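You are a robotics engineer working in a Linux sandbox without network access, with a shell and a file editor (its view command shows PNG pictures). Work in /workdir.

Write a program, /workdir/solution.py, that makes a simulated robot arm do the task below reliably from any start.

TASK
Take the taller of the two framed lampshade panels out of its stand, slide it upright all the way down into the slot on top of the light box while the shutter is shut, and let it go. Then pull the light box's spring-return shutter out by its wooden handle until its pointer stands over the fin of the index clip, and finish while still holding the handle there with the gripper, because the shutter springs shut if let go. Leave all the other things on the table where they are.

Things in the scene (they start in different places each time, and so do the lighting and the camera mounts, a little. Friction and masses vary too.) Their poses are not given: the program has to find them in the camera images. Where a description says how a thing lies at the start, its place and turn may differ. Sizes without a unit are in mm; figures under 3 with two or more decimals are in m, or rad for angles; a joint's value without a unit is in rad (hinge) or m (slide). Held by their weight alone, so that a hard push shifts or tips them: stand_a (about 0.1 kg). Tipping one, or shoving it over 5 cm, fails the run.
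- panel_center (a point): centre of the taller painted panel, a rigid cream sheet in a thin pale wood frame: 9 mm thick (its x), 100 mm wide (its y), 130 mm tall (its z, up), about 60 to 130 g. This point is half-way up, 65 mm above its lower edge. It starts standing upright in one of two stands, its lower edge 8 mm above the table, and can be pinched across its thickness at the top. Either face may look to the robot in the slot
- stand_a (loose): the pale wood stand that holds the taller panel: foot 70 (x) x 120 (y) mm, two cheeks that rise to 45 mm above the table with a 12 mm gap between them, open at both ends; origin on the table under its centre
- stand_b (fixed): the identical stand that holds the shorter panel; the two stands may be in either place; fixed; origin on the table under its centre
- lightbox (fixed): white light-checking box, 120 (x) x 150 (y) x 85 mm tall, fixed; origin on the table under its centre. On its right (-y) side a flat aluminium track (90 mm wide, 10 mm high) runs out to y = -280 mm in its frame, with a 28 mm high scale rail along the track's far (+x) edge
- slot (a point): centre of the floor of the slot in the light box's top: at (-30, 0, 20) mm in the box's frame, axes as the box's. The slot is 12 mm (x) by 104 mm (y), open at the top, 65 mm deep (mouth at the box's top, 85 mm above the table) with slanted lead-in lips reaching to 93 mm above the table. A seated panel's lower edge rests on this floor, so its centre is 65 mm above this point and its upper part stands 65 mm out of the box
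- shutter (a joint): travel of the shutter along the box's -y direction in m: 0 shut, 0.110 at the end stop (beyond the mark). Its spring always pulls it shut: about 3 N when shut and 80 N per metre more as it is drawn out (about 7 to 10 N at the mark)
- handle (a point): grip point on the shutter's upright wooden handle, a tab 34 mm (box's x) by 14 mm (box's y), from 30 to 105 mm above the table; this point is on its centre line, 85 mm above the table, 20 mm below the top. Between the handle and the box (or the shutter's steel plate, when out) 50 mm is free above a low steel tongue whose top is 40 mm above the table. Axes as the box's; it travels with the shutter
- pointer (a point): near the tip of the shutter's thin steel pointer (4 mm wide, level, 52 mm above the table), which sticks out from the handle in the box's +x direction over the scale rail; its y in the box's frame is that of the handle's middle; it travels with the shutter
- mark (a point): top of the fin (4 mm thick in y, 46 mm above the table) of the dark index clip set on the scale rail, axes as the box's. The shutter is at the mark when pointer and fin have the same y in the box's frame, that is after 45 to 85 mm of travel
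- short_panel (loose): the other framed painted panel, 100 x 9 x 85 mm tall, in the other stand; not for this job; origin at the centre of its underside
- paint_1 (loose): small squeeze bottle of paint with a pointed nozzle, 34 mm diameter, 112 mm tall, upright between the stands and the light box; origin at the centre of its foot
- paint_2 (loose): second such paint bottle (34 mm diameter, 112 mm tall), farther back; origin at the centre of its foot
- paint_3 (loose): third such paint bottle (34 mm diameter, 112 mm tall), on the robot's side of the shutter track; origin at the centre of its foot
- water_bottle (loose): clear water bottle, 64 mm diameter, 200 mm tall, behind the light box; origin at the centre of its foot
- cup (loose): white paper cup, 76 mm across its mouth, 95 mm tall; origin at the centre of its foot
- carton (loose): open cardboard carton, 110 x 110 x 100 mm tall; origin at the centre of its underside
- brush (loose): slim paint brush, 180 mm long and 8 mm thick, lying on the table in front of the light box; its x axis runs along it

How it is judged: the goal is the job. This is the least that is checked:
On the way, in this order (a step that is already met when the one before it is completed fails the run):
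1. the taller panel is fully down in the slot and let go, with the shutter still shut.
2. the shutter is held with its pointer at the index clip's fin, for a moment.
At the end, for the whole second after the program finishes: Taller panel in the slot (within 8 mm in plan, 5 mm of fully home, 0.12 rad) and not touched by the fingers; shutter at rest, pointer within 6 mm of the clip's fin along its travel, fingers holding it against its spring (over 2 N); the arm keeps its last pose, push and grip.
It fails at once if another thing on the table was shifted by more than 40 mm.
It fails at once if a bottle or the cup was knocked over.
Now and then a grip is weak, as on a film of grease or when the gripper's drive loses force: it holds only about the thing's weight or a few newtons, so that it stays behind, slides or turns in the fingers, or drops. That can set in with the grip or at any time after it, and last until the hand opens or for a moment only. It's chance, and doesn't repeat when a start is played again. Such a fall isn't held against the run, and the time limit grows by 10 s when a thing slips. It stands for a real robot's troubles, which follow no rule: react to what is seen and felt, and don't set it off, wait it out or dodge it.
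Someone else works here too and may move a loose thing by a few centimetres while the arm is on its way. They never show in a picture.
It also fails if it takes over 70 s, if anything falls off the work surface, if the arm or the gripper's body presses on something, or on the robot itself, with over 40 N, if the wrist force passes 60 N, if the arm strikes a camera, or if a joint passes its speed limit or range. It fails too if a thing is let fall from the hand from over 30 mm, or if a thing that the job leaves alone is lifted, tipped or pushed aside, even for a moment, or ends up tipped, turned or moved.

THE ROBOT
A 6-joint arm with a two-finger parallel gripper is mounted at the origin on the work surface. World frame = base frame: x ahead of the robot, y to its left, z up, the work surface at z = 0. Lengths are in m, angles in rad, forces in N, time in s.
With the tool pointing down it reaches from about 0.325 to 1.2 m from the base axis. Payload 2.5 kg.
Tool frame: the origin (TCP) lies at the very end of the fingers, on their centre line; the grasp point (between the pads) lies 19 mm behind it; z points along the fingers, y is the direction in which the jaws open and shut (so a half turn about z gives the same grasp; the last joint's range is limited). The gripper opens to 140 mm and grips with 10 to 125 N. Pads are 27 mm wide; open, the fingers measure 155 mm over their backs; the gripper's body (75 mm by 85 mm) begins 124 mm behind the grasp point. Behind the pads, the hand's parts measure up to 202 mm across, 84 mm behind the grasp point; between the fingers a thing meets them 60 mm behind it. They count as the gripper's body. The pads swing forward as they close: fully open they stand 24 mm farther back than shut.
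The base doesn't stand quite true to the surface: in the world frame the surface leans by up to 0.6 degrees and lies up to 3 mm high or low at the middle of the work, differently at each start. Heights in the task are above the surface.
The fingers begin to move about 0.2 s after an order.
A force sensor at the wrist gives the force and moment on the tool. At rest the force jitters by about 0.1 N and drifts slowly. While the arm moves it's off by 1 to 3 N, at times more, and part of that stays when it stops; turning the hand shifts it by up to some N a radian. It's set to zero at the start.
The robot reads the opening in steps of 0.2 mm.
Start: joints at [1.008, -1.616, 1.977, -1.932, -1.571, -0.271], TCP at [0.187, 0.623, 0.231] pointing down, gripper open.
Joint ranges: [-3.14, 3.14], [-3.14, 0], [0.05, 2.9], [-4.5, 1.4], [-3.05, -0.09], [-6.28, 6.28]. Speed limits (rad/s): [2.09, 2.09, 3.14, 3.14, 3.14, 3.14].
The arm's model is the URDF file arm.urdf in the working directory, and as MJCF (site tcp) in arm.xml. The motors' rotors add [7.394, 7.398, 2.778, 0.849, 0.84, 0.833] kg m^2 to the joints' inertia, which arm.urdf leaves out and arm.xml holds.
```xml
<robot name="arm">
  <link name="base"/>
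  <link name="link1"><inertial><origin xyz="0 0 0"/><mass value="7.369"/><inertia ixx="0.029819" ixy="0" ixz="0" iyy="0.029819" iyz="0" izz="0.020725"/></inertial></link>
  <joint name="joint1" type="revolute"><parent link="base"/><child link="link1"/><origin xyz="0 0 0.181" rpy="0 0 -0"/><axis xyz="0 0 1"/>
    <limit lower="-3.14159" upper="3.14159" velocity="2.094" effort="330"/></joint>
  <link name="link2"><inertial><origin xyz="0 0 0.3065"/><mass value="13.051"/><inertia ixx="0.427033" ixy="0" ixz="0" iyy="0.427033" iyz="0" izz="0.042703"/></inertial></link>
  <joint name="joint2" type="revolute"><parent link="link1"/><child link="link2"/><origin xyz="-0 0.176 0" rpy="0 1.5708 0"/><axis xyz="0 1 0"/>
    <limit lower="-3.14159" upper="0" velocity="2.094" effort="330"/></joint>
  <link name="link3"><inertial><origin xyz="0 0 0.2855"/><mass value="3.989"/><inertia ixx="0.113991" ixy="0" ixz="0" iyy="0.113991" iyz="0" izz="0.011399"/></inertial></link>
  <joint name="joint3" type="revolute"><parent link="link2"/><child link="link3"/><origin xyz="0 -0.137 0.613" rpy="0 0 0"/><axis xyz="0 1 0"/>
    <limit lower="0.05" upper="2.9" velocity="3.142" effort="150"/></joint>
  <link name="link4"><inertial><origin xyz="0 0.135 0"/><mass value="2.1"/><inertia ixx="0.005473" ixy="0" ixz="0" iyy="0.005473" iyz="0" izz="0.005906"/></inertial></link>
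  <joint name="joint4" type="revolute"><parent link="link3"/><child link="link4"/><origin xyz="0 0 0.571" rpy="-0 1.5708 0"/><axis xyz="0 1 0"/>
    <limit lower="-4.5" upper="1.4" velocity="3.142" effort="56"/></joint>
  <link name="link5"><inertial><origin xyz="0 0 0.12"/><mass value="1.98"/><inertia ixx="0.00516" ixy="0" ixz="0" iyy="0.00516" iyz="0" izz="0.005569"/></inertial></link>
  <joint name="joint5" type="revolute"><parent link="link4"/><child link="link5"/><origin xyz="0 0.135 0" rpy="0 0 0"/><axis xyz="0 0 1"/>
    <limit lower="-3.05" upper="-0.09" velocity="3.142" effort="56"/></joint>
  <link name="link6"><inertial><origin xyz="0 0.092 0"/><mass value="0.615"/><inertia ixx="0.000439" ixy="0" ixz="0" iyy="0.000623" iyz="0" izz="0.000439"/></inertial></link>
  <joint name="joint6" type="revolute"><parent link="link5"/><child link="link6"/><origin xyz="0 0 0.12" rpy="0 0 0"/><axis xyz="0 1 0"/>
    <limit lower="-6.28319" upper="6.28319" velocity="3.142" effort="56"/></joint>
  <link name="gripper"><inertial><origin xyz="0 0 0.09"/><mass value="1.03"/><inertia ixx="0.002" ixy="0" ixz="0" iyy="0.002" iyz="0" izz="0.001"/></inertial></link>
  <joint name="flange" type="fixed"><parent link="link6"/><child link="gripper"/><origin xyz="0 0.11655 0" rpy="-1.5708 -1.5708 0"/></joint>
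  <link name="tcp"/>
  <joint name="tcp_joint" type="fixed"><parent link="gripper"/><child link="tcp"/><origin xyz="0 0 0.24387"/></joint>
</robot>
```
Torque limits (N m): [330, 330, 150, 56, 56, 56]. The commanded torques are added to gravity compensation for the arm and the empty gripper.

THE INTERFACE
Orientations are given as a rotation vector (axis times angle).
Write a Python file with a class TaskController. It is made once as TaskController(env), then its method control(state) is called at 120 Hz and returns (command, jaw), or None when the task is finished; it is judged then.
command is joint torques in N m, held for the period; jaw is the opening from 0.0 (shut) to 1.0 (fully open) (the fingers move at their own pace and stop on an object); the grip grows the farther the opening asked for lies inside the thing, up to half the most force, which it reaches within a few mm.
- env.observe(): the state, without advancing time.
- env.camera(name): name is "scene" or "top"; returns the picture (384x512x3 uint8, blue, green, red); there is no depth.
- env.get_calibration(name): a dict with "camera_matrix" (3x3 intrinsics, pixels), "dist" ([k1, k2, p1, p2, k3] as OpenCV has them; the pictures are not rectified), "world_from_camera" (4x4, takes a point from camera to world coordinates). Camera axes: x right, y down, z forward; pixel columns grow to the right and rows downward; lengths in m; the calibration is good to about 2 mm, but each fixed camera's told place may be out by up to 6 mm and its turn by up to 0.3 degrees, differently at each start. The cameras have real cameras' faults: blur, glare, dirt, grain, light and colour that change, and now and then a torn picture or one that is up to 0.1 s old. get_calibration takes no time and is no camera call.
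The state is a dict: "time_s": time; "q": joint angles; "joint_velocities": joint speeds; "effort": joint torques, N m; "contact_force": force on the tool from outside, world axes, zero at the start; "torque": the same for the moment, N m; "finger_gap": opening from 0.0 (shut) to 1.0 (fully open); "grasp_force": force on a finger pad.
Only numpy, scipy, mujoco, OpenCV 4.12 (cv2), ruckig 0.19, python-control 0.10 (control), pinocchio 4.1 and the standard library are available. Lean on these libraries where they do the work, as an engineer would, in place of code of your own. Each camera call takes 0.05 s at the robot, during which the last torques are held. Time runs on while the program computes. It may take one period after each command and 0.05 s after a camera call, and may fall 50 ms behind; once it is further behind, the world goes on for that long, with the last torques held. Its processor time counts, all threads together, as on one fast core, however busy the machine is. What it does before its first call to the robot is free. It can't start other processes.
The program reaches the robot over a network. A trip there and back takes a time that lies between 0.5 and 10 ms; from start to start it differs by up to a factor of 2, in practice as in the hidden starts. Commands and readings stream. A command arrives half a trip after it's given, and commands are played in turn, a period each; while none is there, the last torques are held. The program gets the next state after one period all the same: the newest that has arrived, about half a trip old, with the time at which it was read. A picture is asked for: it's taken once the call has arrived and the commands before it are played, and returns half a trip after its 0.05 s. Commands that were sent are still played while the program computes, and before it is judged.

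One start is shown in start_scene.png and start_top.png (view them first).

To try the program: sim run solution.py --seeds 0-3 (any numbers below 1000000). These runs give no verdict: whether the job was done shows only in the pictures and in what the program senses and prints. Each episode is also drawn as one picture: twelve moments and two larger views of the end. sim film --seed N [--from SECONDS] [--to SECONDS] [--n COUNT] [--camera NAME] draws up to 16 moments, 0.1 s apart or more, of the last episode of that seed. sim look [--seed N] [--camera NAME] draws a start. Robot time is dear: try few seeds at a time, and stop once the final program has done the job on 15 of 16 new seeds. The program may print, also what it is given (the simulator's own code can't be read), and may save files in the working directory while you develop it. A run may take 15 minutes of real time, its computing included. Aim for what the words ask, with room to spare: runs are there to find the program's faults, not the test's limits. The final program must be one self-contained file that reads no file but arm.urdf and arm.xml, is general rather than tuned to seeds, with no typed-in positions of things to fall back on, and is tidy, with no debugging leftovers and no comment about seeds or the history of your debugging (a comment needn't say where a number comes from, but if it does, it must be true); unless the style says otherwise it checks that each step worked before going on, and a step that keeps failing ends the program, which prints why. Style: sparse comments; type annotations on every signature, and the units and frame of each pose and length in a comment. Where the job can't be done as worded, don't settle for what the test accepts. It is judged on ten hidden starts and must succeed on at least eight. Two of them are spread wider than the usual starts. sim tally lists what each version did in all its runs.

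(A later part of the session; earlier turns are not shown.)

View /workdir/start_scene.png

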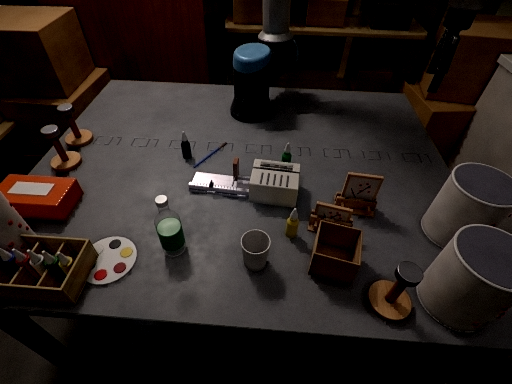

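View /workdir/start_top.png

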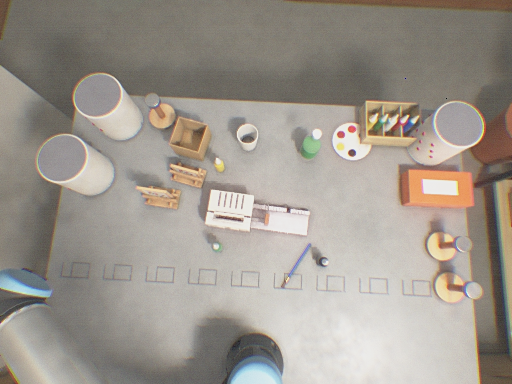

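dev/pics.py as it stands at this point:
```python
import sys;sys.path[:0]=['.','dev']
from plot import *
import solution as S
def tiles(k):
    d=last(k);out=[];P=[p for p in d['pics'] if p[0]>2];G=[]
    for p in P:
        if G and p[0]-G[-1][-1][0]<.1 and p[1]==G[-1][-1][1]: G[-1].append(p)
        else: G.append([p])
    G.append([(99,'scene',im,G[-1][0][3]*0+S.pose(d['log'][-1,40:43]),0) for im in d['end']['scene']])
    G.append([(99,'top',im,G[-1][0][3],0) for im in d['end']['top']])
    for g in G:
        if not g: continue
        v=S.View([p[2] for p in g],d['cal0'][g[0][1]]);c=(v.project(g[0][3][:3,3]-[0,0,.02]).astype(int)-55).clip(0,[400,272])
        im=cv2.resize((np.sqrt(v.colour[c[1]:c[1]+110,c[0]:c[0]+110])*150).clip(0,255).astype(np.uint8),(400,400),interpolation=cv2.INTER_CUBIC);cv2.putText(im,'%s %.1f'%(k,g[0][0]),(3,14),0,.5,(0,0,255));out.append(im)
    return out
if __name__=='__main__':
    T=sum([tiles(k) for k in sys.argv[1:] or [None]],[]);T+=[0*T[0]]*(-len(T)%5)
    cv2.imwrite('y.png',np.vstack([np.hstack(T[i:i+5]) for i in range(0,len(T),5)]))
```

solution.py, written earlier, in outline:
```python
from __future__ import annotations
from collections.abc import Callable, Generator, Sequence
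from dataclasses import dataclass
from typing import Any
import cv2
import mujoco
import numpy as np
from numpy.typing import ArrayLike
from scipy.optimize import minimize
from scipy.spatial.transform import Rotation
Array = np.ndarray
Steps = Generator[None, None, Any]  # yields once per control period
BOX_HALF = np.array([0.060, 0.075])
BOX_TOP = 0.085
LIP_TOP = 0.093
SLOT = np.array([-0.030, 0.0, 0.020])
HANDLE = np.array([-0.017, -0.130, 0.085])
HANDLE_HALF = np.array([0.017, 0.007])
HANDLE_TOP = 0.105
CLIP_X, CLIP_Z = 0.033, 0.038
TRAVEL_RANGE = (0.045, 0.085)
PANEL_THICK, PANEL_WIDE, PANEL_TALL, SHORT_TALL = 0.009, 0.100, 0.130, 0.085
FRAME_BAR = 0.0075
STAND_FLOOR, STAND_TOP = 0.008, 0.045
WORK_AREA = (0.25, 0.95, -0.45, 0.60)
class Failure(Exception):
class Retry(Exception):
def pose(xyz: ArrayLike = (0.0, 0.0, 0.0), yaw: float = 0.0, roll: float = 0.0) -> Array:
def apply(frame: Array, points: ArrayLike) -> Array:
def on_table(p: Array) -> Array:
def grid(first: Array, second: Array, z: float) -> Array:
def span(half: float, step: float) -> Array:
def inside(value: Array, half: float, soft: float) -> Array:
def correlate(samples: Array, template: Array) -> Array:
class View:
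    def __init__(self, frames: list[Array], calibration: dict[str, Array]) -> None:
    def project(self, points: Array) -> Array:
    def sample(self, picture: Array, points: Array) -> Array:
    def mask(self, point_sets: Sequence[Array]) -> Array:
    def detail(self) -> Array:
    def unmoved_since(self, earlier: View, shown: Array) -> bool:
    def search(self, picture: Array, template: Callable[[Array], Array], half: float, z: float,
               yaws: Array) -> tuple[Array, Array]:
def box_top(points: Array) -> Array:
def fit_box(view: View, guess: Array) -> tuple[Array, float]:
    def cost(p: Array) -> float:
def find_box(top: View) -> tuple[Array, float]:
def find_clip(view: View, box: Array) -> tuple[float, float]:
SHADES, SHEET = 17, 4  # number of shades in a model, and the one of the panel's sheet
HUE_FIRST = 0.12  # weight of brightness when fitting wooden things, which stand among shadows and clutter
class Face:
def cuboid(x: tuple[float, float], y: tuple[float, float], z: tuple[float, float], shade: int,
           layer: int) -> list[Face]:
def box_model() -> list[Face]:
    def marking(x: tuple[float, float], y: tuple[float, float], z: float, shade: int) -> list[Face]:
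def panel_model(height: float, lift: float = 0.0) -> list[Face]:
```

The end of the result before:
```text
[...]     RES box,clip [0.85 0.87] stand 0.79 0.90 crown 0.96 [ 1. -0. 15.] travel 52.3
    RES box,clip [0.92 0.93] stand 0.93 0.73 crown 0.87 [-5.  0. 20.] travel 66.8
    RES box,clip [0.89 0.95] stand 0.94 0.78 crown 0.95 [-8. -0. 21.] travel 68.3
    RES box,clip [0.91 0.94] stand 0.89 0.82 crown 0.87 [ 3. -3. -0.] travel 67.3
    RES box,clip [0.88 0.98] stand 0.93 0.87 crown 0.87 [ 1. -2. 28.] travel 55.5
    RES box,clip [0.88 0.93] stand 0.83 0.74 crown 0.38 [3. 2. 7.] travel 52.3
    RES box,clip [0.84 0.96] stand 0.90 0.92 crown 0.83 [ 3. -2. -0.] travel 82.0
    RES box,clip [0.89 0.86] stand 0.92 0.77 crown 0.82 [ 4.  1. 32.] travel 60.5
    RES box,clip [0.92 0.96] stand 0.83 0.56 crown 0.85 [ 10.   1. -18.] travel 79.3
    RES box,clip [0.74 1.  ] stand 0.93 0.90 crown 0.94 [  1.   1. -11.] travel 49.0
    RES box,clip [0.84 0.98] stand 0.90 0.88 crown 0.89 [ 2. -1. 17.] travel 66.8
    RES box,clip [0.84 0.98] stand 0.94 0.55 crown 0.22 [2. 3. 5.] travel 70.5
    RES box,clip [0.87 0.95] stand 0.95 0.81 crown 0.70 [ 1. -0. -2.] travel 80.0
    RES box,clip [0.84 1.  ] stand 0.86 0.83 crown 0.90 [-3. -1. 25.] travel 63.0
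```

```bash
cd /workdir; sim run devrun.py --seeds 4003,4010 | grep -v -e printed -e drawn | sed 's/peaks.*limit)://' | tee o.txt; python dev/pics.py $(grep ' log ' o.txt | tr -dc '0-9\n')
```

View /workdir/y.png

```text
seed 4003: ran (42.34 s, 0.07 s of it while the program computed)
   {'wrist_N': 13.01, 'joint_speed': 0.73}
            stands [[(0.9, 0.53, 0.07), (0.94, 0.63, 0.07)], [(0.95, 0.67, 0.05), (0.87, 0.79, 0.07)], [(0.49, 0.07, 0.02), (0.5, 0.21, 0.04)], [(0.5, 0.28, 0.02), (0.52, 0.23, 0.01)]]
      3.0 s  box at [ 0.503 -0.019  0.02 ], panel at [0.509 0.242 0.135], mark at 63.8 mm
     14.1 s  box felt [-1.4 -0.9 -0.6] mm from where it was seen
            fit [ 0.508 -1.483 -8.999] 0.43
     20.8 s  slip [ 0.112 -1.483  0.   ] grip 61
            fit [  3.709   9.402 -13.648] 0.72
     24.0 s  slip [3.109 9.402 0.   ] grip 61
     24.9 s  the panel caught at the slot's mouth
     27.9 s  the panel caught at the slot's mouth
            fit [ 3.338  4.835 -5.864] 0.76
     30.5 s  slip [3.08  4.835 0.   ] grip 61
     35.2 s  the panel is seated and let go
     40.8 s  holding the shutter +0.1 mm from the mark as seen, against 8.2 N
    log 32108
seed 4010: ran (37.0 s, 0.08 s of it while the program computed)
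   {'wrist_N': 11.25, 'joint_speed': 0.72}
            stands [[(0.92, 0.07, 0.08), (0.92, 0.14, 0.12)], [(0.65, 0.46, -0.21), (0.9, 0.71, -0.2)], [(0.49, 0.42, -0.06), (0.48, 0.47, -0.1)], [(0.47, -0.1, 0.33), (0.52, -0.16, 0.28)]]
      3.0 s  box at [ 0.516 -0.014  0.117], panel at [ 0.498  0.179 -0.283], mark at 53.8 mm
     14.2 s  box felt [-0.5  3.2 -1.3] mm from where it was seen
            fit [-0.778 -1.872 -4.027] 0.61
     20.1 s  slip [-0.955 -1.872  0.   ] grip 61
            fit [-1.849 -0.121 -0.405] 0.77
     22.7 s  slip [-1.867 -0.121  0.   ] grip 61
            fit [-2.382 -1.856 -0.726] 0.71
     25.5 s  slip [-2.414 -1.856  0.   ] grip 61
     30.9 s  the panel is seated and let go
     35.5 s  holding the shutter +0.1 mm from the mark as seen, against 7.7 N
    log 30986
2 run
```

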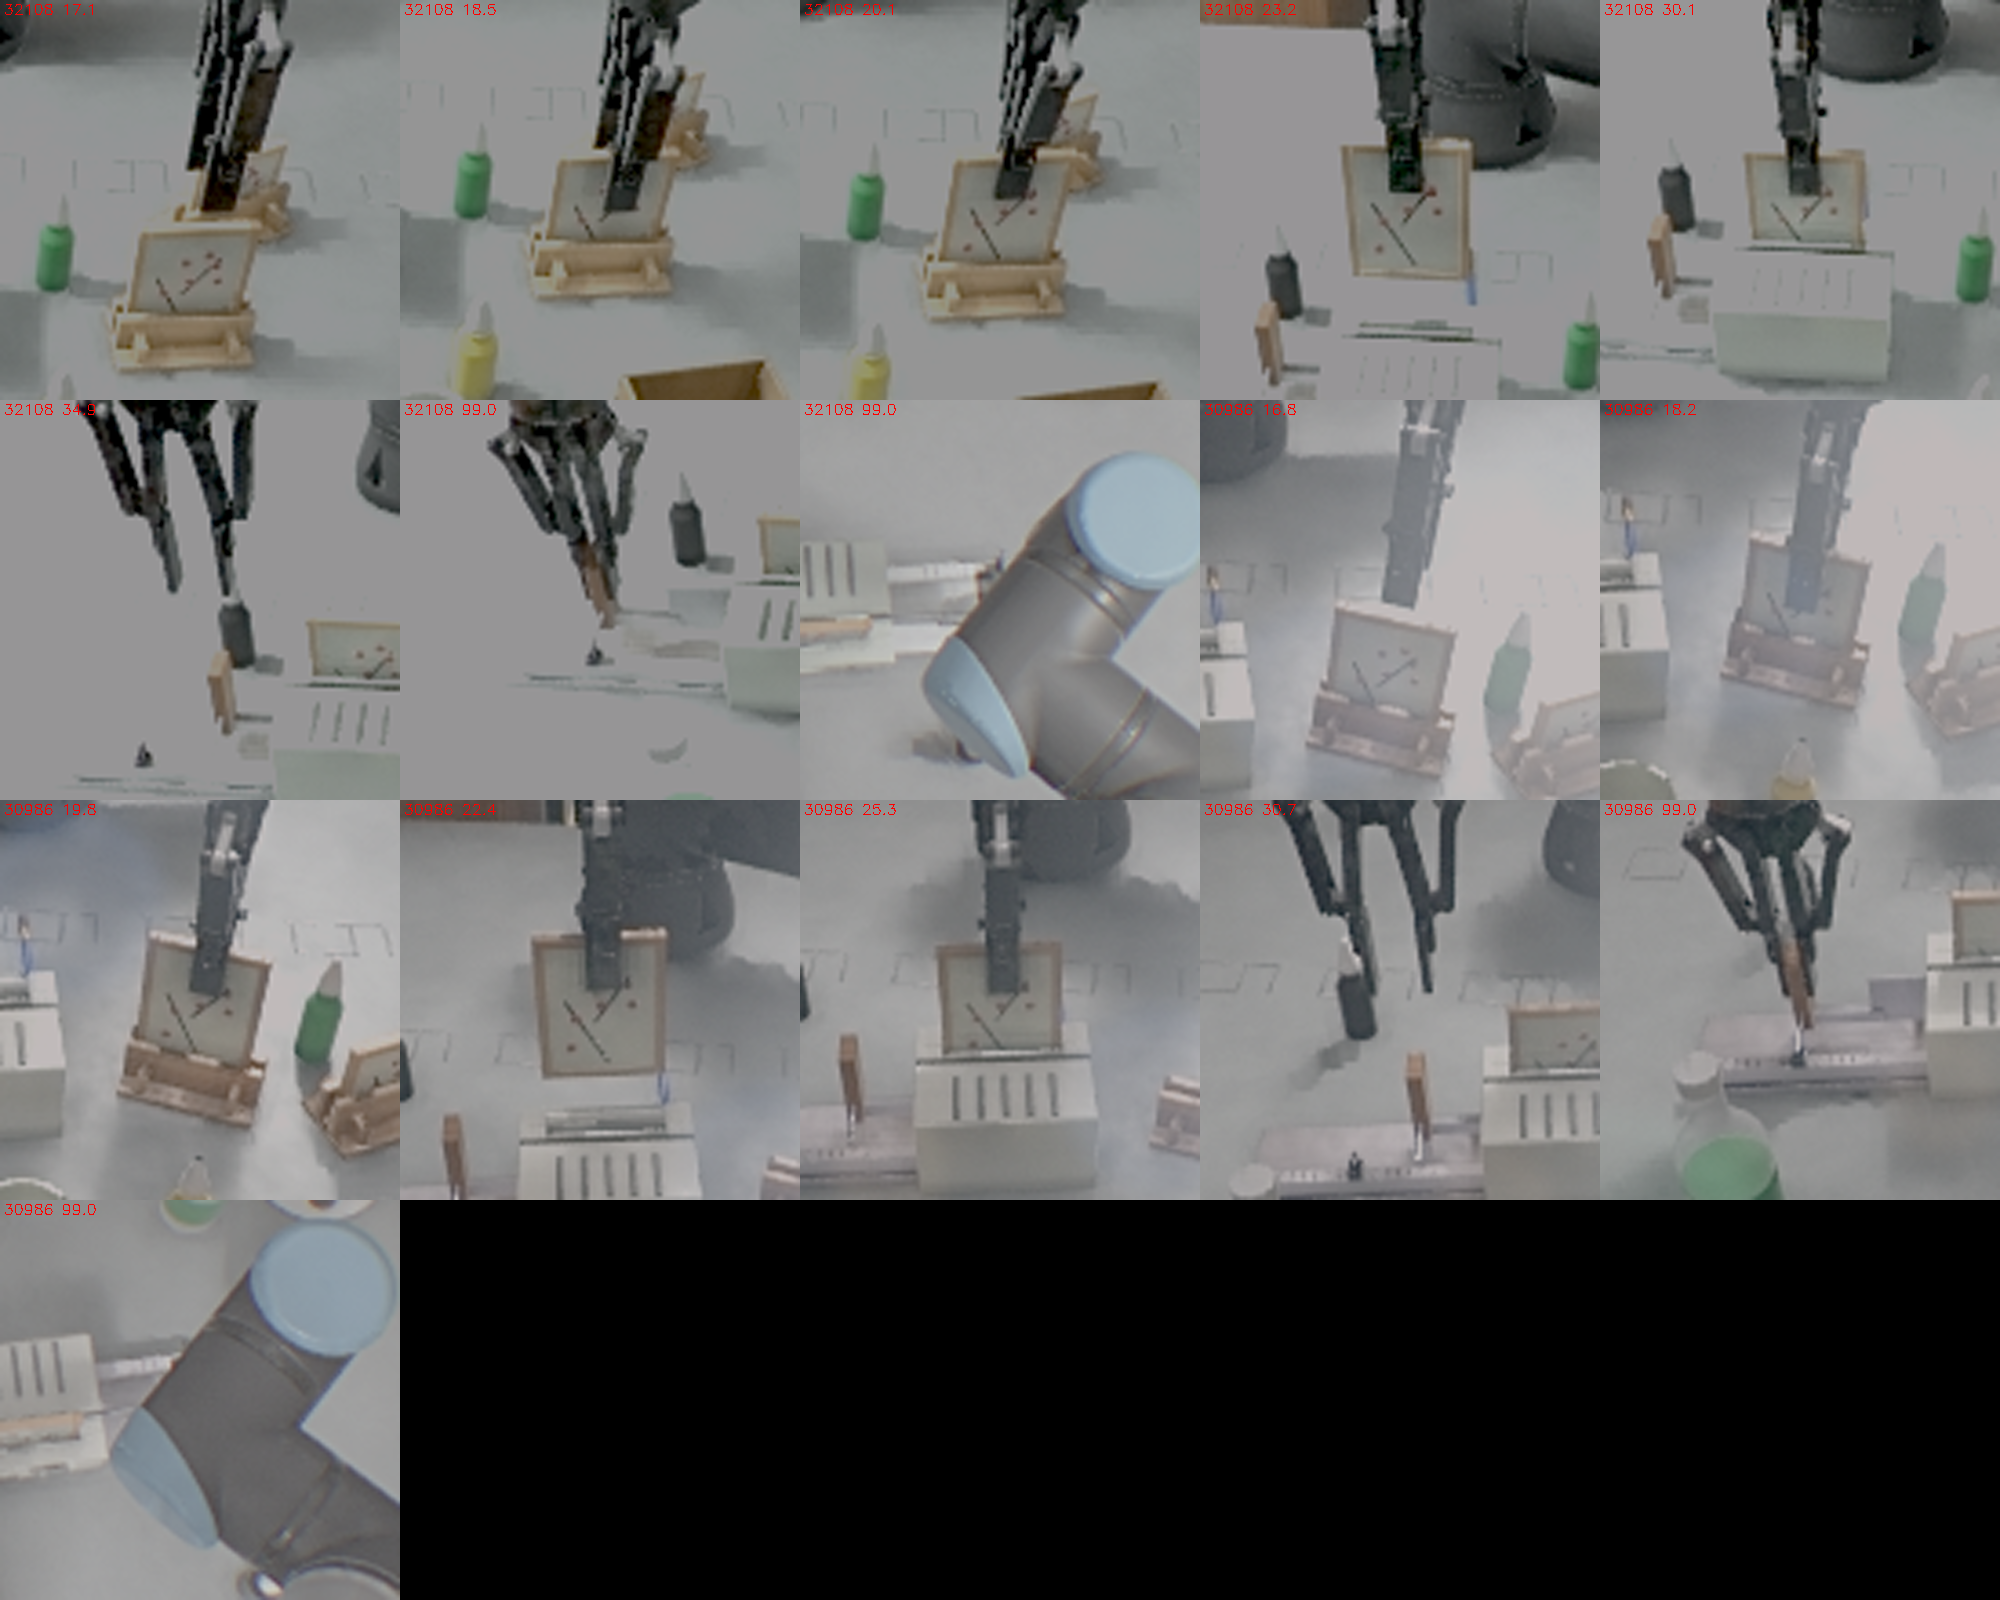

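```bash
cd /workdir; python - <<'E'
import pickle
for k,i in(('32108',30),('30986',31)):
    d=pickle.load(open(f'data/r{k}.pkl','rb'));pickle.dump(dict(cal=d['cal0'],img={c:[p[2] for p in d['pics'] if p[1]==c][:5] for c in('top','scene')}),open(f'data/s{i}.pkl','wb'))
E
cat > dev/t13.py <<'E'
import sys;sys.path[:0]=['.','dev']
import solution as S
from solution import *
import pickle
fs=S.fit_stand;reach=float(sys.argv[1])
S.fit_stand=lambda v,h,g,r: fs(v,h,g,reach if r==.006 else r)
def run(g):
    try:
        while 1: next(g)
    except StopIteration as e: return e.value
o=[]
for i in range(32):
    d=pickle.load(open(f'data/s{i}.pkl','rb'));top,sc=[View(d['img'][c],d['cal'][c]) for c in('top','scene')]
    b,_=find_box(top);b2=fit_box(sc,b)[0];b,b2=[run(ModelFit(v,box_model(),on_table(p)).refine(on_table,p)) for v,p in((top,b),(sc,b2))];sc.frame=shifted(sc.frame,(*(b-b2)[:2],0))
    F=run(sight_stands(top,sc,(.13,.085),lambda _:True))
    P=sorted([(a[0].score+b[1].score+a[0].crown/2,a[0]) for a in F for b in F if a is not b and min(a[0].top_score,b[1].top_score)>.6],key=lambda x:-x[0])
    w=[p[0] for p in P if p[1] is not P[0][1]]+[P[0][0]-1];print(i,P[0][1].top[:2].round(2),'%.2f'%(P[0][0]-w[0]),((P[0][1].scene-P[0][1].top)[:2]*1e3).round(0))
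E
export OMP_NUM_THREADS=1; python dev/t13.py .006 > a.txt & python dev/t13.py .012 > b.txt; wait; paste a.txt b.txt
```

```text
0 [0.6  0.26] 0.71 [-2. -4.]	0 [0.6  0.26] 0.70 [-2. -4.]
1 [0.57 0.38] 1.38 [-3.  2.]	1 [0.57 0.38] 1.38 [-3.  2.]
2 [0.53 0.25] 0.91 [-7. -1.]	2 [0.53 0.25] 0.91 [-7. -1.]
3 [0.45 0.39] 1.09 [-6.  6.]	3 [0.45 0.39] 1.09 [-6.  6.]
4 [0.52 0.23] 1.00 [-4. -1.]	4 [0.52 0.23] 1.00 [-4. -1.]
5 [0.48 0.21] 0.77 [-1. -2.]	5 [0.48 0.21] 0.77 [-1. -2.]
6 [0.62 0.32] 0.61 [-2. -3.]	6 [0.62 0.32] 0.61 [-2. -3.]
7 [0.61 0.24] 0.37 [-2. -0.]	7 [0.61 0.24] 0.36 [-1. -0.]
8 [0.5  0.32] 0.55 [-2. -2.]	8 [0.5  0.32] 0.55 [-2. -2.]
9 [0.53 0.28] 1.02 [-0.  5.]	9 [0.53 0.28] 1.02 [-0.  5.]
10 [0.55 0.38] 1.05 [ 1. -2.]	10 [0.55 0.38] 1.05 [ 1. -2.]
11 [0.55 0.28] 0.52 [-3.  1.]	11 [0.55 0.28] 0.52 [-3.  1.]
12 [0.49 0.38] 0.83 [ 2. -3.]	12 [0.49 0.38] 0.83 [ 2. -3.]
13 [0.41 0.26] 0.63 [-1. -3.]	13 [0.41 0.26] 0.63 [-1. -3.]
14 [0.59 0.32] 0.82 [-1.  1.]	14 [0.59 0.32] 0.82 [-1.  1.]
15 [0.47 0.25] 1.04 [-1. -2.]	15 [0.47 0.25] 1.04 [-1. -2.]
16 [0.49 0.24] 1.21 [ 1. -2.]	16 [0.49 0.24] 1.21 [ 1. -2.]
17 [0.66 0.2 ] 0.96 [-5.  1.]	17 [0.66 0.2 ] 0.96 [-5.  1.]
18 [0.46 0.29] 0.97 [-1.  2.]	18 [0.46 0.29] 0.97 [-1.  2.]
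19 [0.56 0.31] 0.36 [-2.  1.]	19 [0.56 0.31] 0.39 [-2.  1.]
20 [0.57 0.27] 0.82 [-1.  3.]	20 [0.57 0.27] 0.83 [-1.  3.]
21 [0.37 0.23] 0.78 [ 6. -2.]	21 [0.37 0.23] 0.78 [ 6. -2.]
22 [0.65 0.19] 1.00 [-1. -3.]	22 [0.65 0.19] 1.00 [-1. -3.]
23 [0.52 0.28] 0.41 [1. 2.]	23 [0.52 0.28] 0.41 [1. 2.]
24 [0.49 0.3 ] 1.11 [3. 3.]	24 [0.49 0.3 ] 1.11 [3. 3.]
25 [0.43 0.17] 0.90 [-3.  1.]	25 [0.43 0.17] 0.90 [-3.  1.]
26 [0.55 0.27] 0.46 [ 4. -2.]	26 [0.55 0.27] 0.46 [ 4. -2.]
27 [0.45 0.19] 1.00 [-1. -3.]	27 [0.45 0.19] 1.00 [-1. -3.]
28 [0.42 0.26] 0.75 [1. 3.]	28 [0.42 0.26] 0.75 [1. 3.]
29 [0.43 0.28] 0.89 [-0.  0.]	29 [0.43 0.28] 0.89 [-0.  0.]
30 [0.5  0.24] 0.09 [-11.  -3.]	30 [0.5  0.24] 0.10 [-11.  -3.]
31 [0.5  0.18] 0.57 [ 0. -2.]	31 [0.5  0.18] 0.57 [ 1. -1.]
```

```bash
cd /workdir; for r in 5000-5007 5008-5015; do sim run solution.py --seeds $r | grep -v -e printed -e 'box ' -e drawn -e 'is seated' | sed 's/peaks.*limit)://'; done; sim tally | tail -1; python - <<'E'
import cv2,glob,numpy as np,ast
T=[]
for s in range(5000,5016):
    im=cv2.imread(glob.glob(f'pics/film_*_{s}.png')[0]);a=im[790:1040,740:1070];a=cv2.resize(a,None,fx=1.5,fy=1.5,interpolation=cv2.INTER_CUBIC);cv2.putText(a,str(s),(3,16),0,.6,(0,255,255));T.append(a)
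cv2.imwrite('y.png',np.vstack([np.hstack(T[i:i+4]) for i in range(0,16,4)]))
src=open('solution.py').read()
print('unannotated',[n.name for n in ast.walk(ast.parse(src)) if isinstance(n,ast.FunctionDef) and (n.returns is None or any(a.annotation is None and a.arg!='self' for a in n.args.args))],'seed' in src, max(map(len,src.splitlines())))
E
```

View /workdir/y.png

```text
seed 5000: ran (39.75 s, 0.09 s of it while the program computed)
   {'wrist_N': 10.93, 'joint_speed': 0.78}
     38.4 s  holding the shutter +0.1 mm from the mark as seen, against 8.3 N
seed 5001: ran (39.43 s, 0.1 s of it while the program computed)
   {'wrist_N': 9.73, 'joint_speed': 0.71}
     38.1 s  holding the shutter +0.1 mm from the mark as seen, against 8.1 N
seed 5002: ran (37.5 s, 0.11 s of it while the program computed)
   {'wrist_N': 10.8, 'joint_speed': 0.69}
     36.2 s  holding the shutter +0.2 mm from the mark as seen, against 9.2 N
seed 5003: ran (37.38 s, 0.08 s of it while the program computed)
   {'wrist_N': 11.24, 'joint_speed': 0.71}
     36.1 s  holding the shutter +0.2 mm from the mark as seen, against 7.8 N
seed 5004: ran (38.02 s, 0.07 s of it while the program computed)
   {'wrist_N': 11.96, 'joint_speed': 0.72}
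     36.7 s  holding the shutter +0.1 mm from the mark as seen, against 8.8 N
seed 5005: ran (36.46 s, 0.08 s of it while the program computed)
   {'wrist_N': 11.06, 'joint_speed': 0.69}
     35.1 s  holding the shutter +0.2 mm from the mark as seen, against 8.5 N
seed 5006: ran (36.38 s, 0.08 s of it while the program computed)
   {'wrist_N': 10.57, 'joint_speed': 0.67}
     35.1 s  holding the shutter +0.2 mm from the mark as seen, against 8.1 N
seed 5007: ran (37.03 s, 0.07 s of it while the program computed)
   {'wrist_N': 13.72, 'joint_speed': 0.74}
     35.7 s  holding the shutter +0.1 mm from the mark as seen, against 10.3 N
8 run
seed 5008: ran (38.03 s, 0.11 s of it while the program computed)
   {'wrist_N': 11.74, 'joint_speed': 0.73}
     36.7 s  holding the shutter +0.1 mm from the mark as seen, against 8.9 N
seed 5009: ran (39.28 s, 0.12 s of it while the program computed)
   {'wrist_N': 13.07, 'joint_speed': 0.74}
     38.0 s  holding the shutter +0.1 mm from the mark as seen, against 9.9 N
seed 5010: ran (37.94 s, 0.1 s of it while the program computed)
   {'wrist_N': 11.69, 'joint_speed': 0.7}
     36.6 s  holding the shutter +0.2 mm from the mark as seen, against 8.3 N
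seed 5011: ran (38.26 s, 0.1 s of it while the program computed)
   {'wrist_N': 12.14, 'joint_speed': 0.68}
     37.0 s  holding the shutter +0.2 mm from the mark as seen, against 9.5 N
seed 5012: ran (37.08 s, 0.14 s of it while the program computed)
   {'wrist_N': 10.36, 'joint_speed': 0.63}
     35.8 s  holding the shutter +0.2 mm from the mark as seen, against 8.2 N
seed 5013: ran (38.99 s, 0.08 s of it while the program computed)
   {'wrist_N': 11.19, 'joint_speed': 0.74}
     37.7 s  holding the shutter +0.1 mm from the mark as seen, against 9.5 N
seed 5014: ran (36.3 s, 0.11 s of it while the program computed)
   {'wrist_N': 10.11, 'joint_speed': 0.62}
     35.0 s  holding the shutter +0.3 mm from the mark as seen, against 7.3 N
seed 5015: ran (45.68 s, 0.09 s of it while the program computed)
   {'wrist_N': 10.32, 'joint_speed': 0.7}
     21.6 s  poor grip on the panel (13 N, slid 1 mm): gripping again
     26.0 s  poor grip on the panel (3 N, slid 17 mm): gripping again
     44.4 s  holding the shutter +0.2 mm from the mark as seen, against 7.2 N
8 run
version 20, solution.py as it stands: 16 runs, on seeds 5000-5015; peak wrist force 14 N, highest fall 0 mm, largest shift of a thing to be left alone 2 mm
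unannotated [] False 120
```

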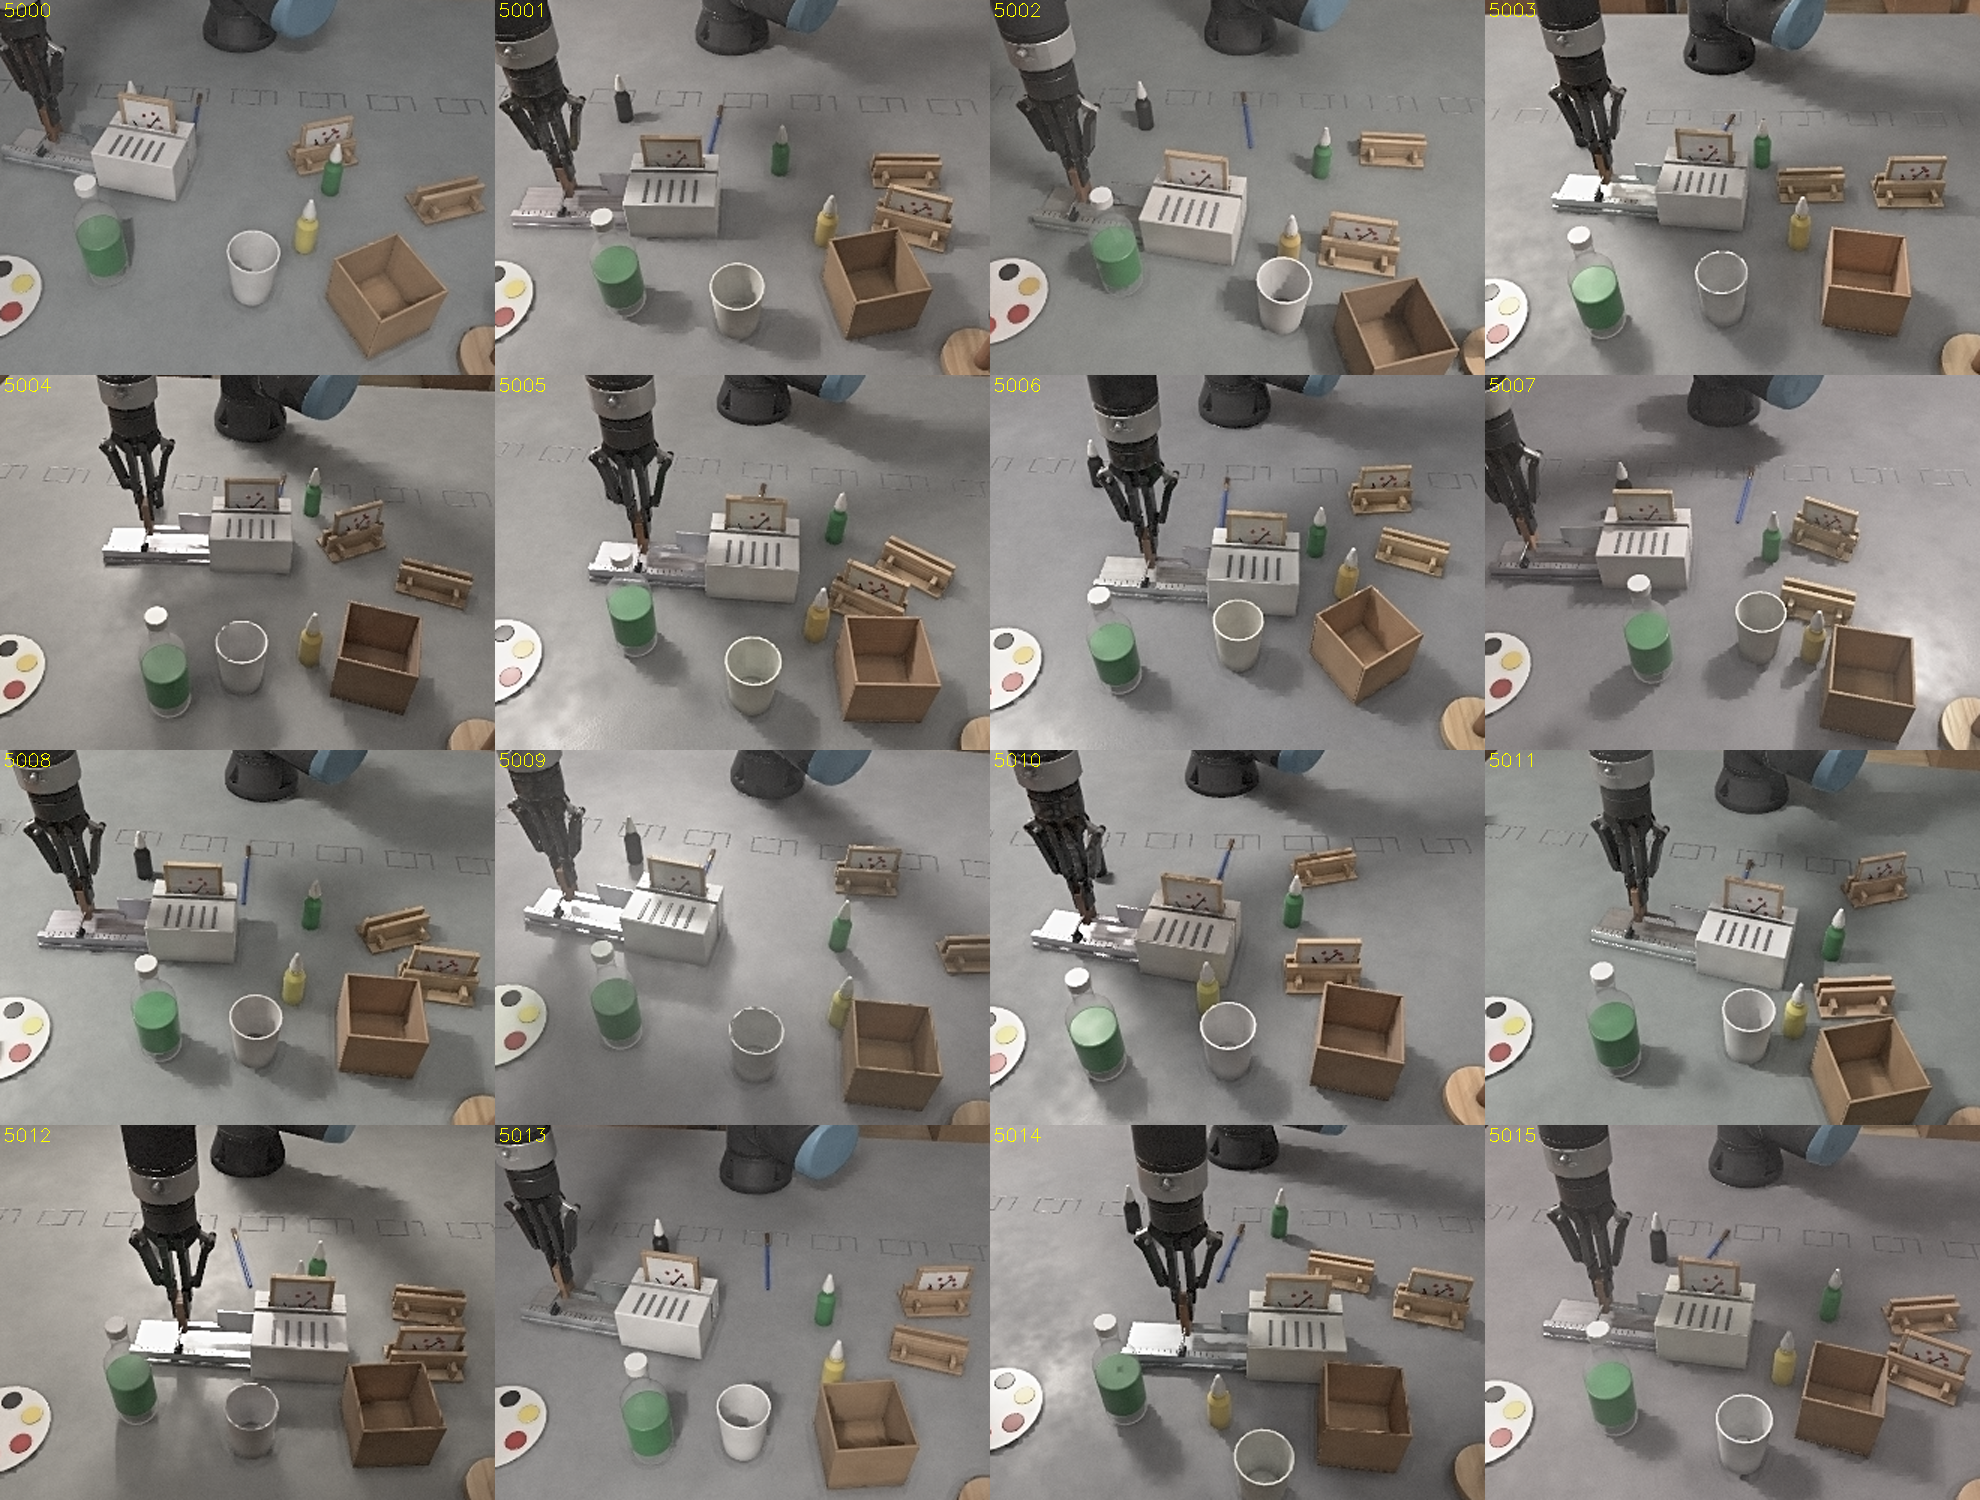

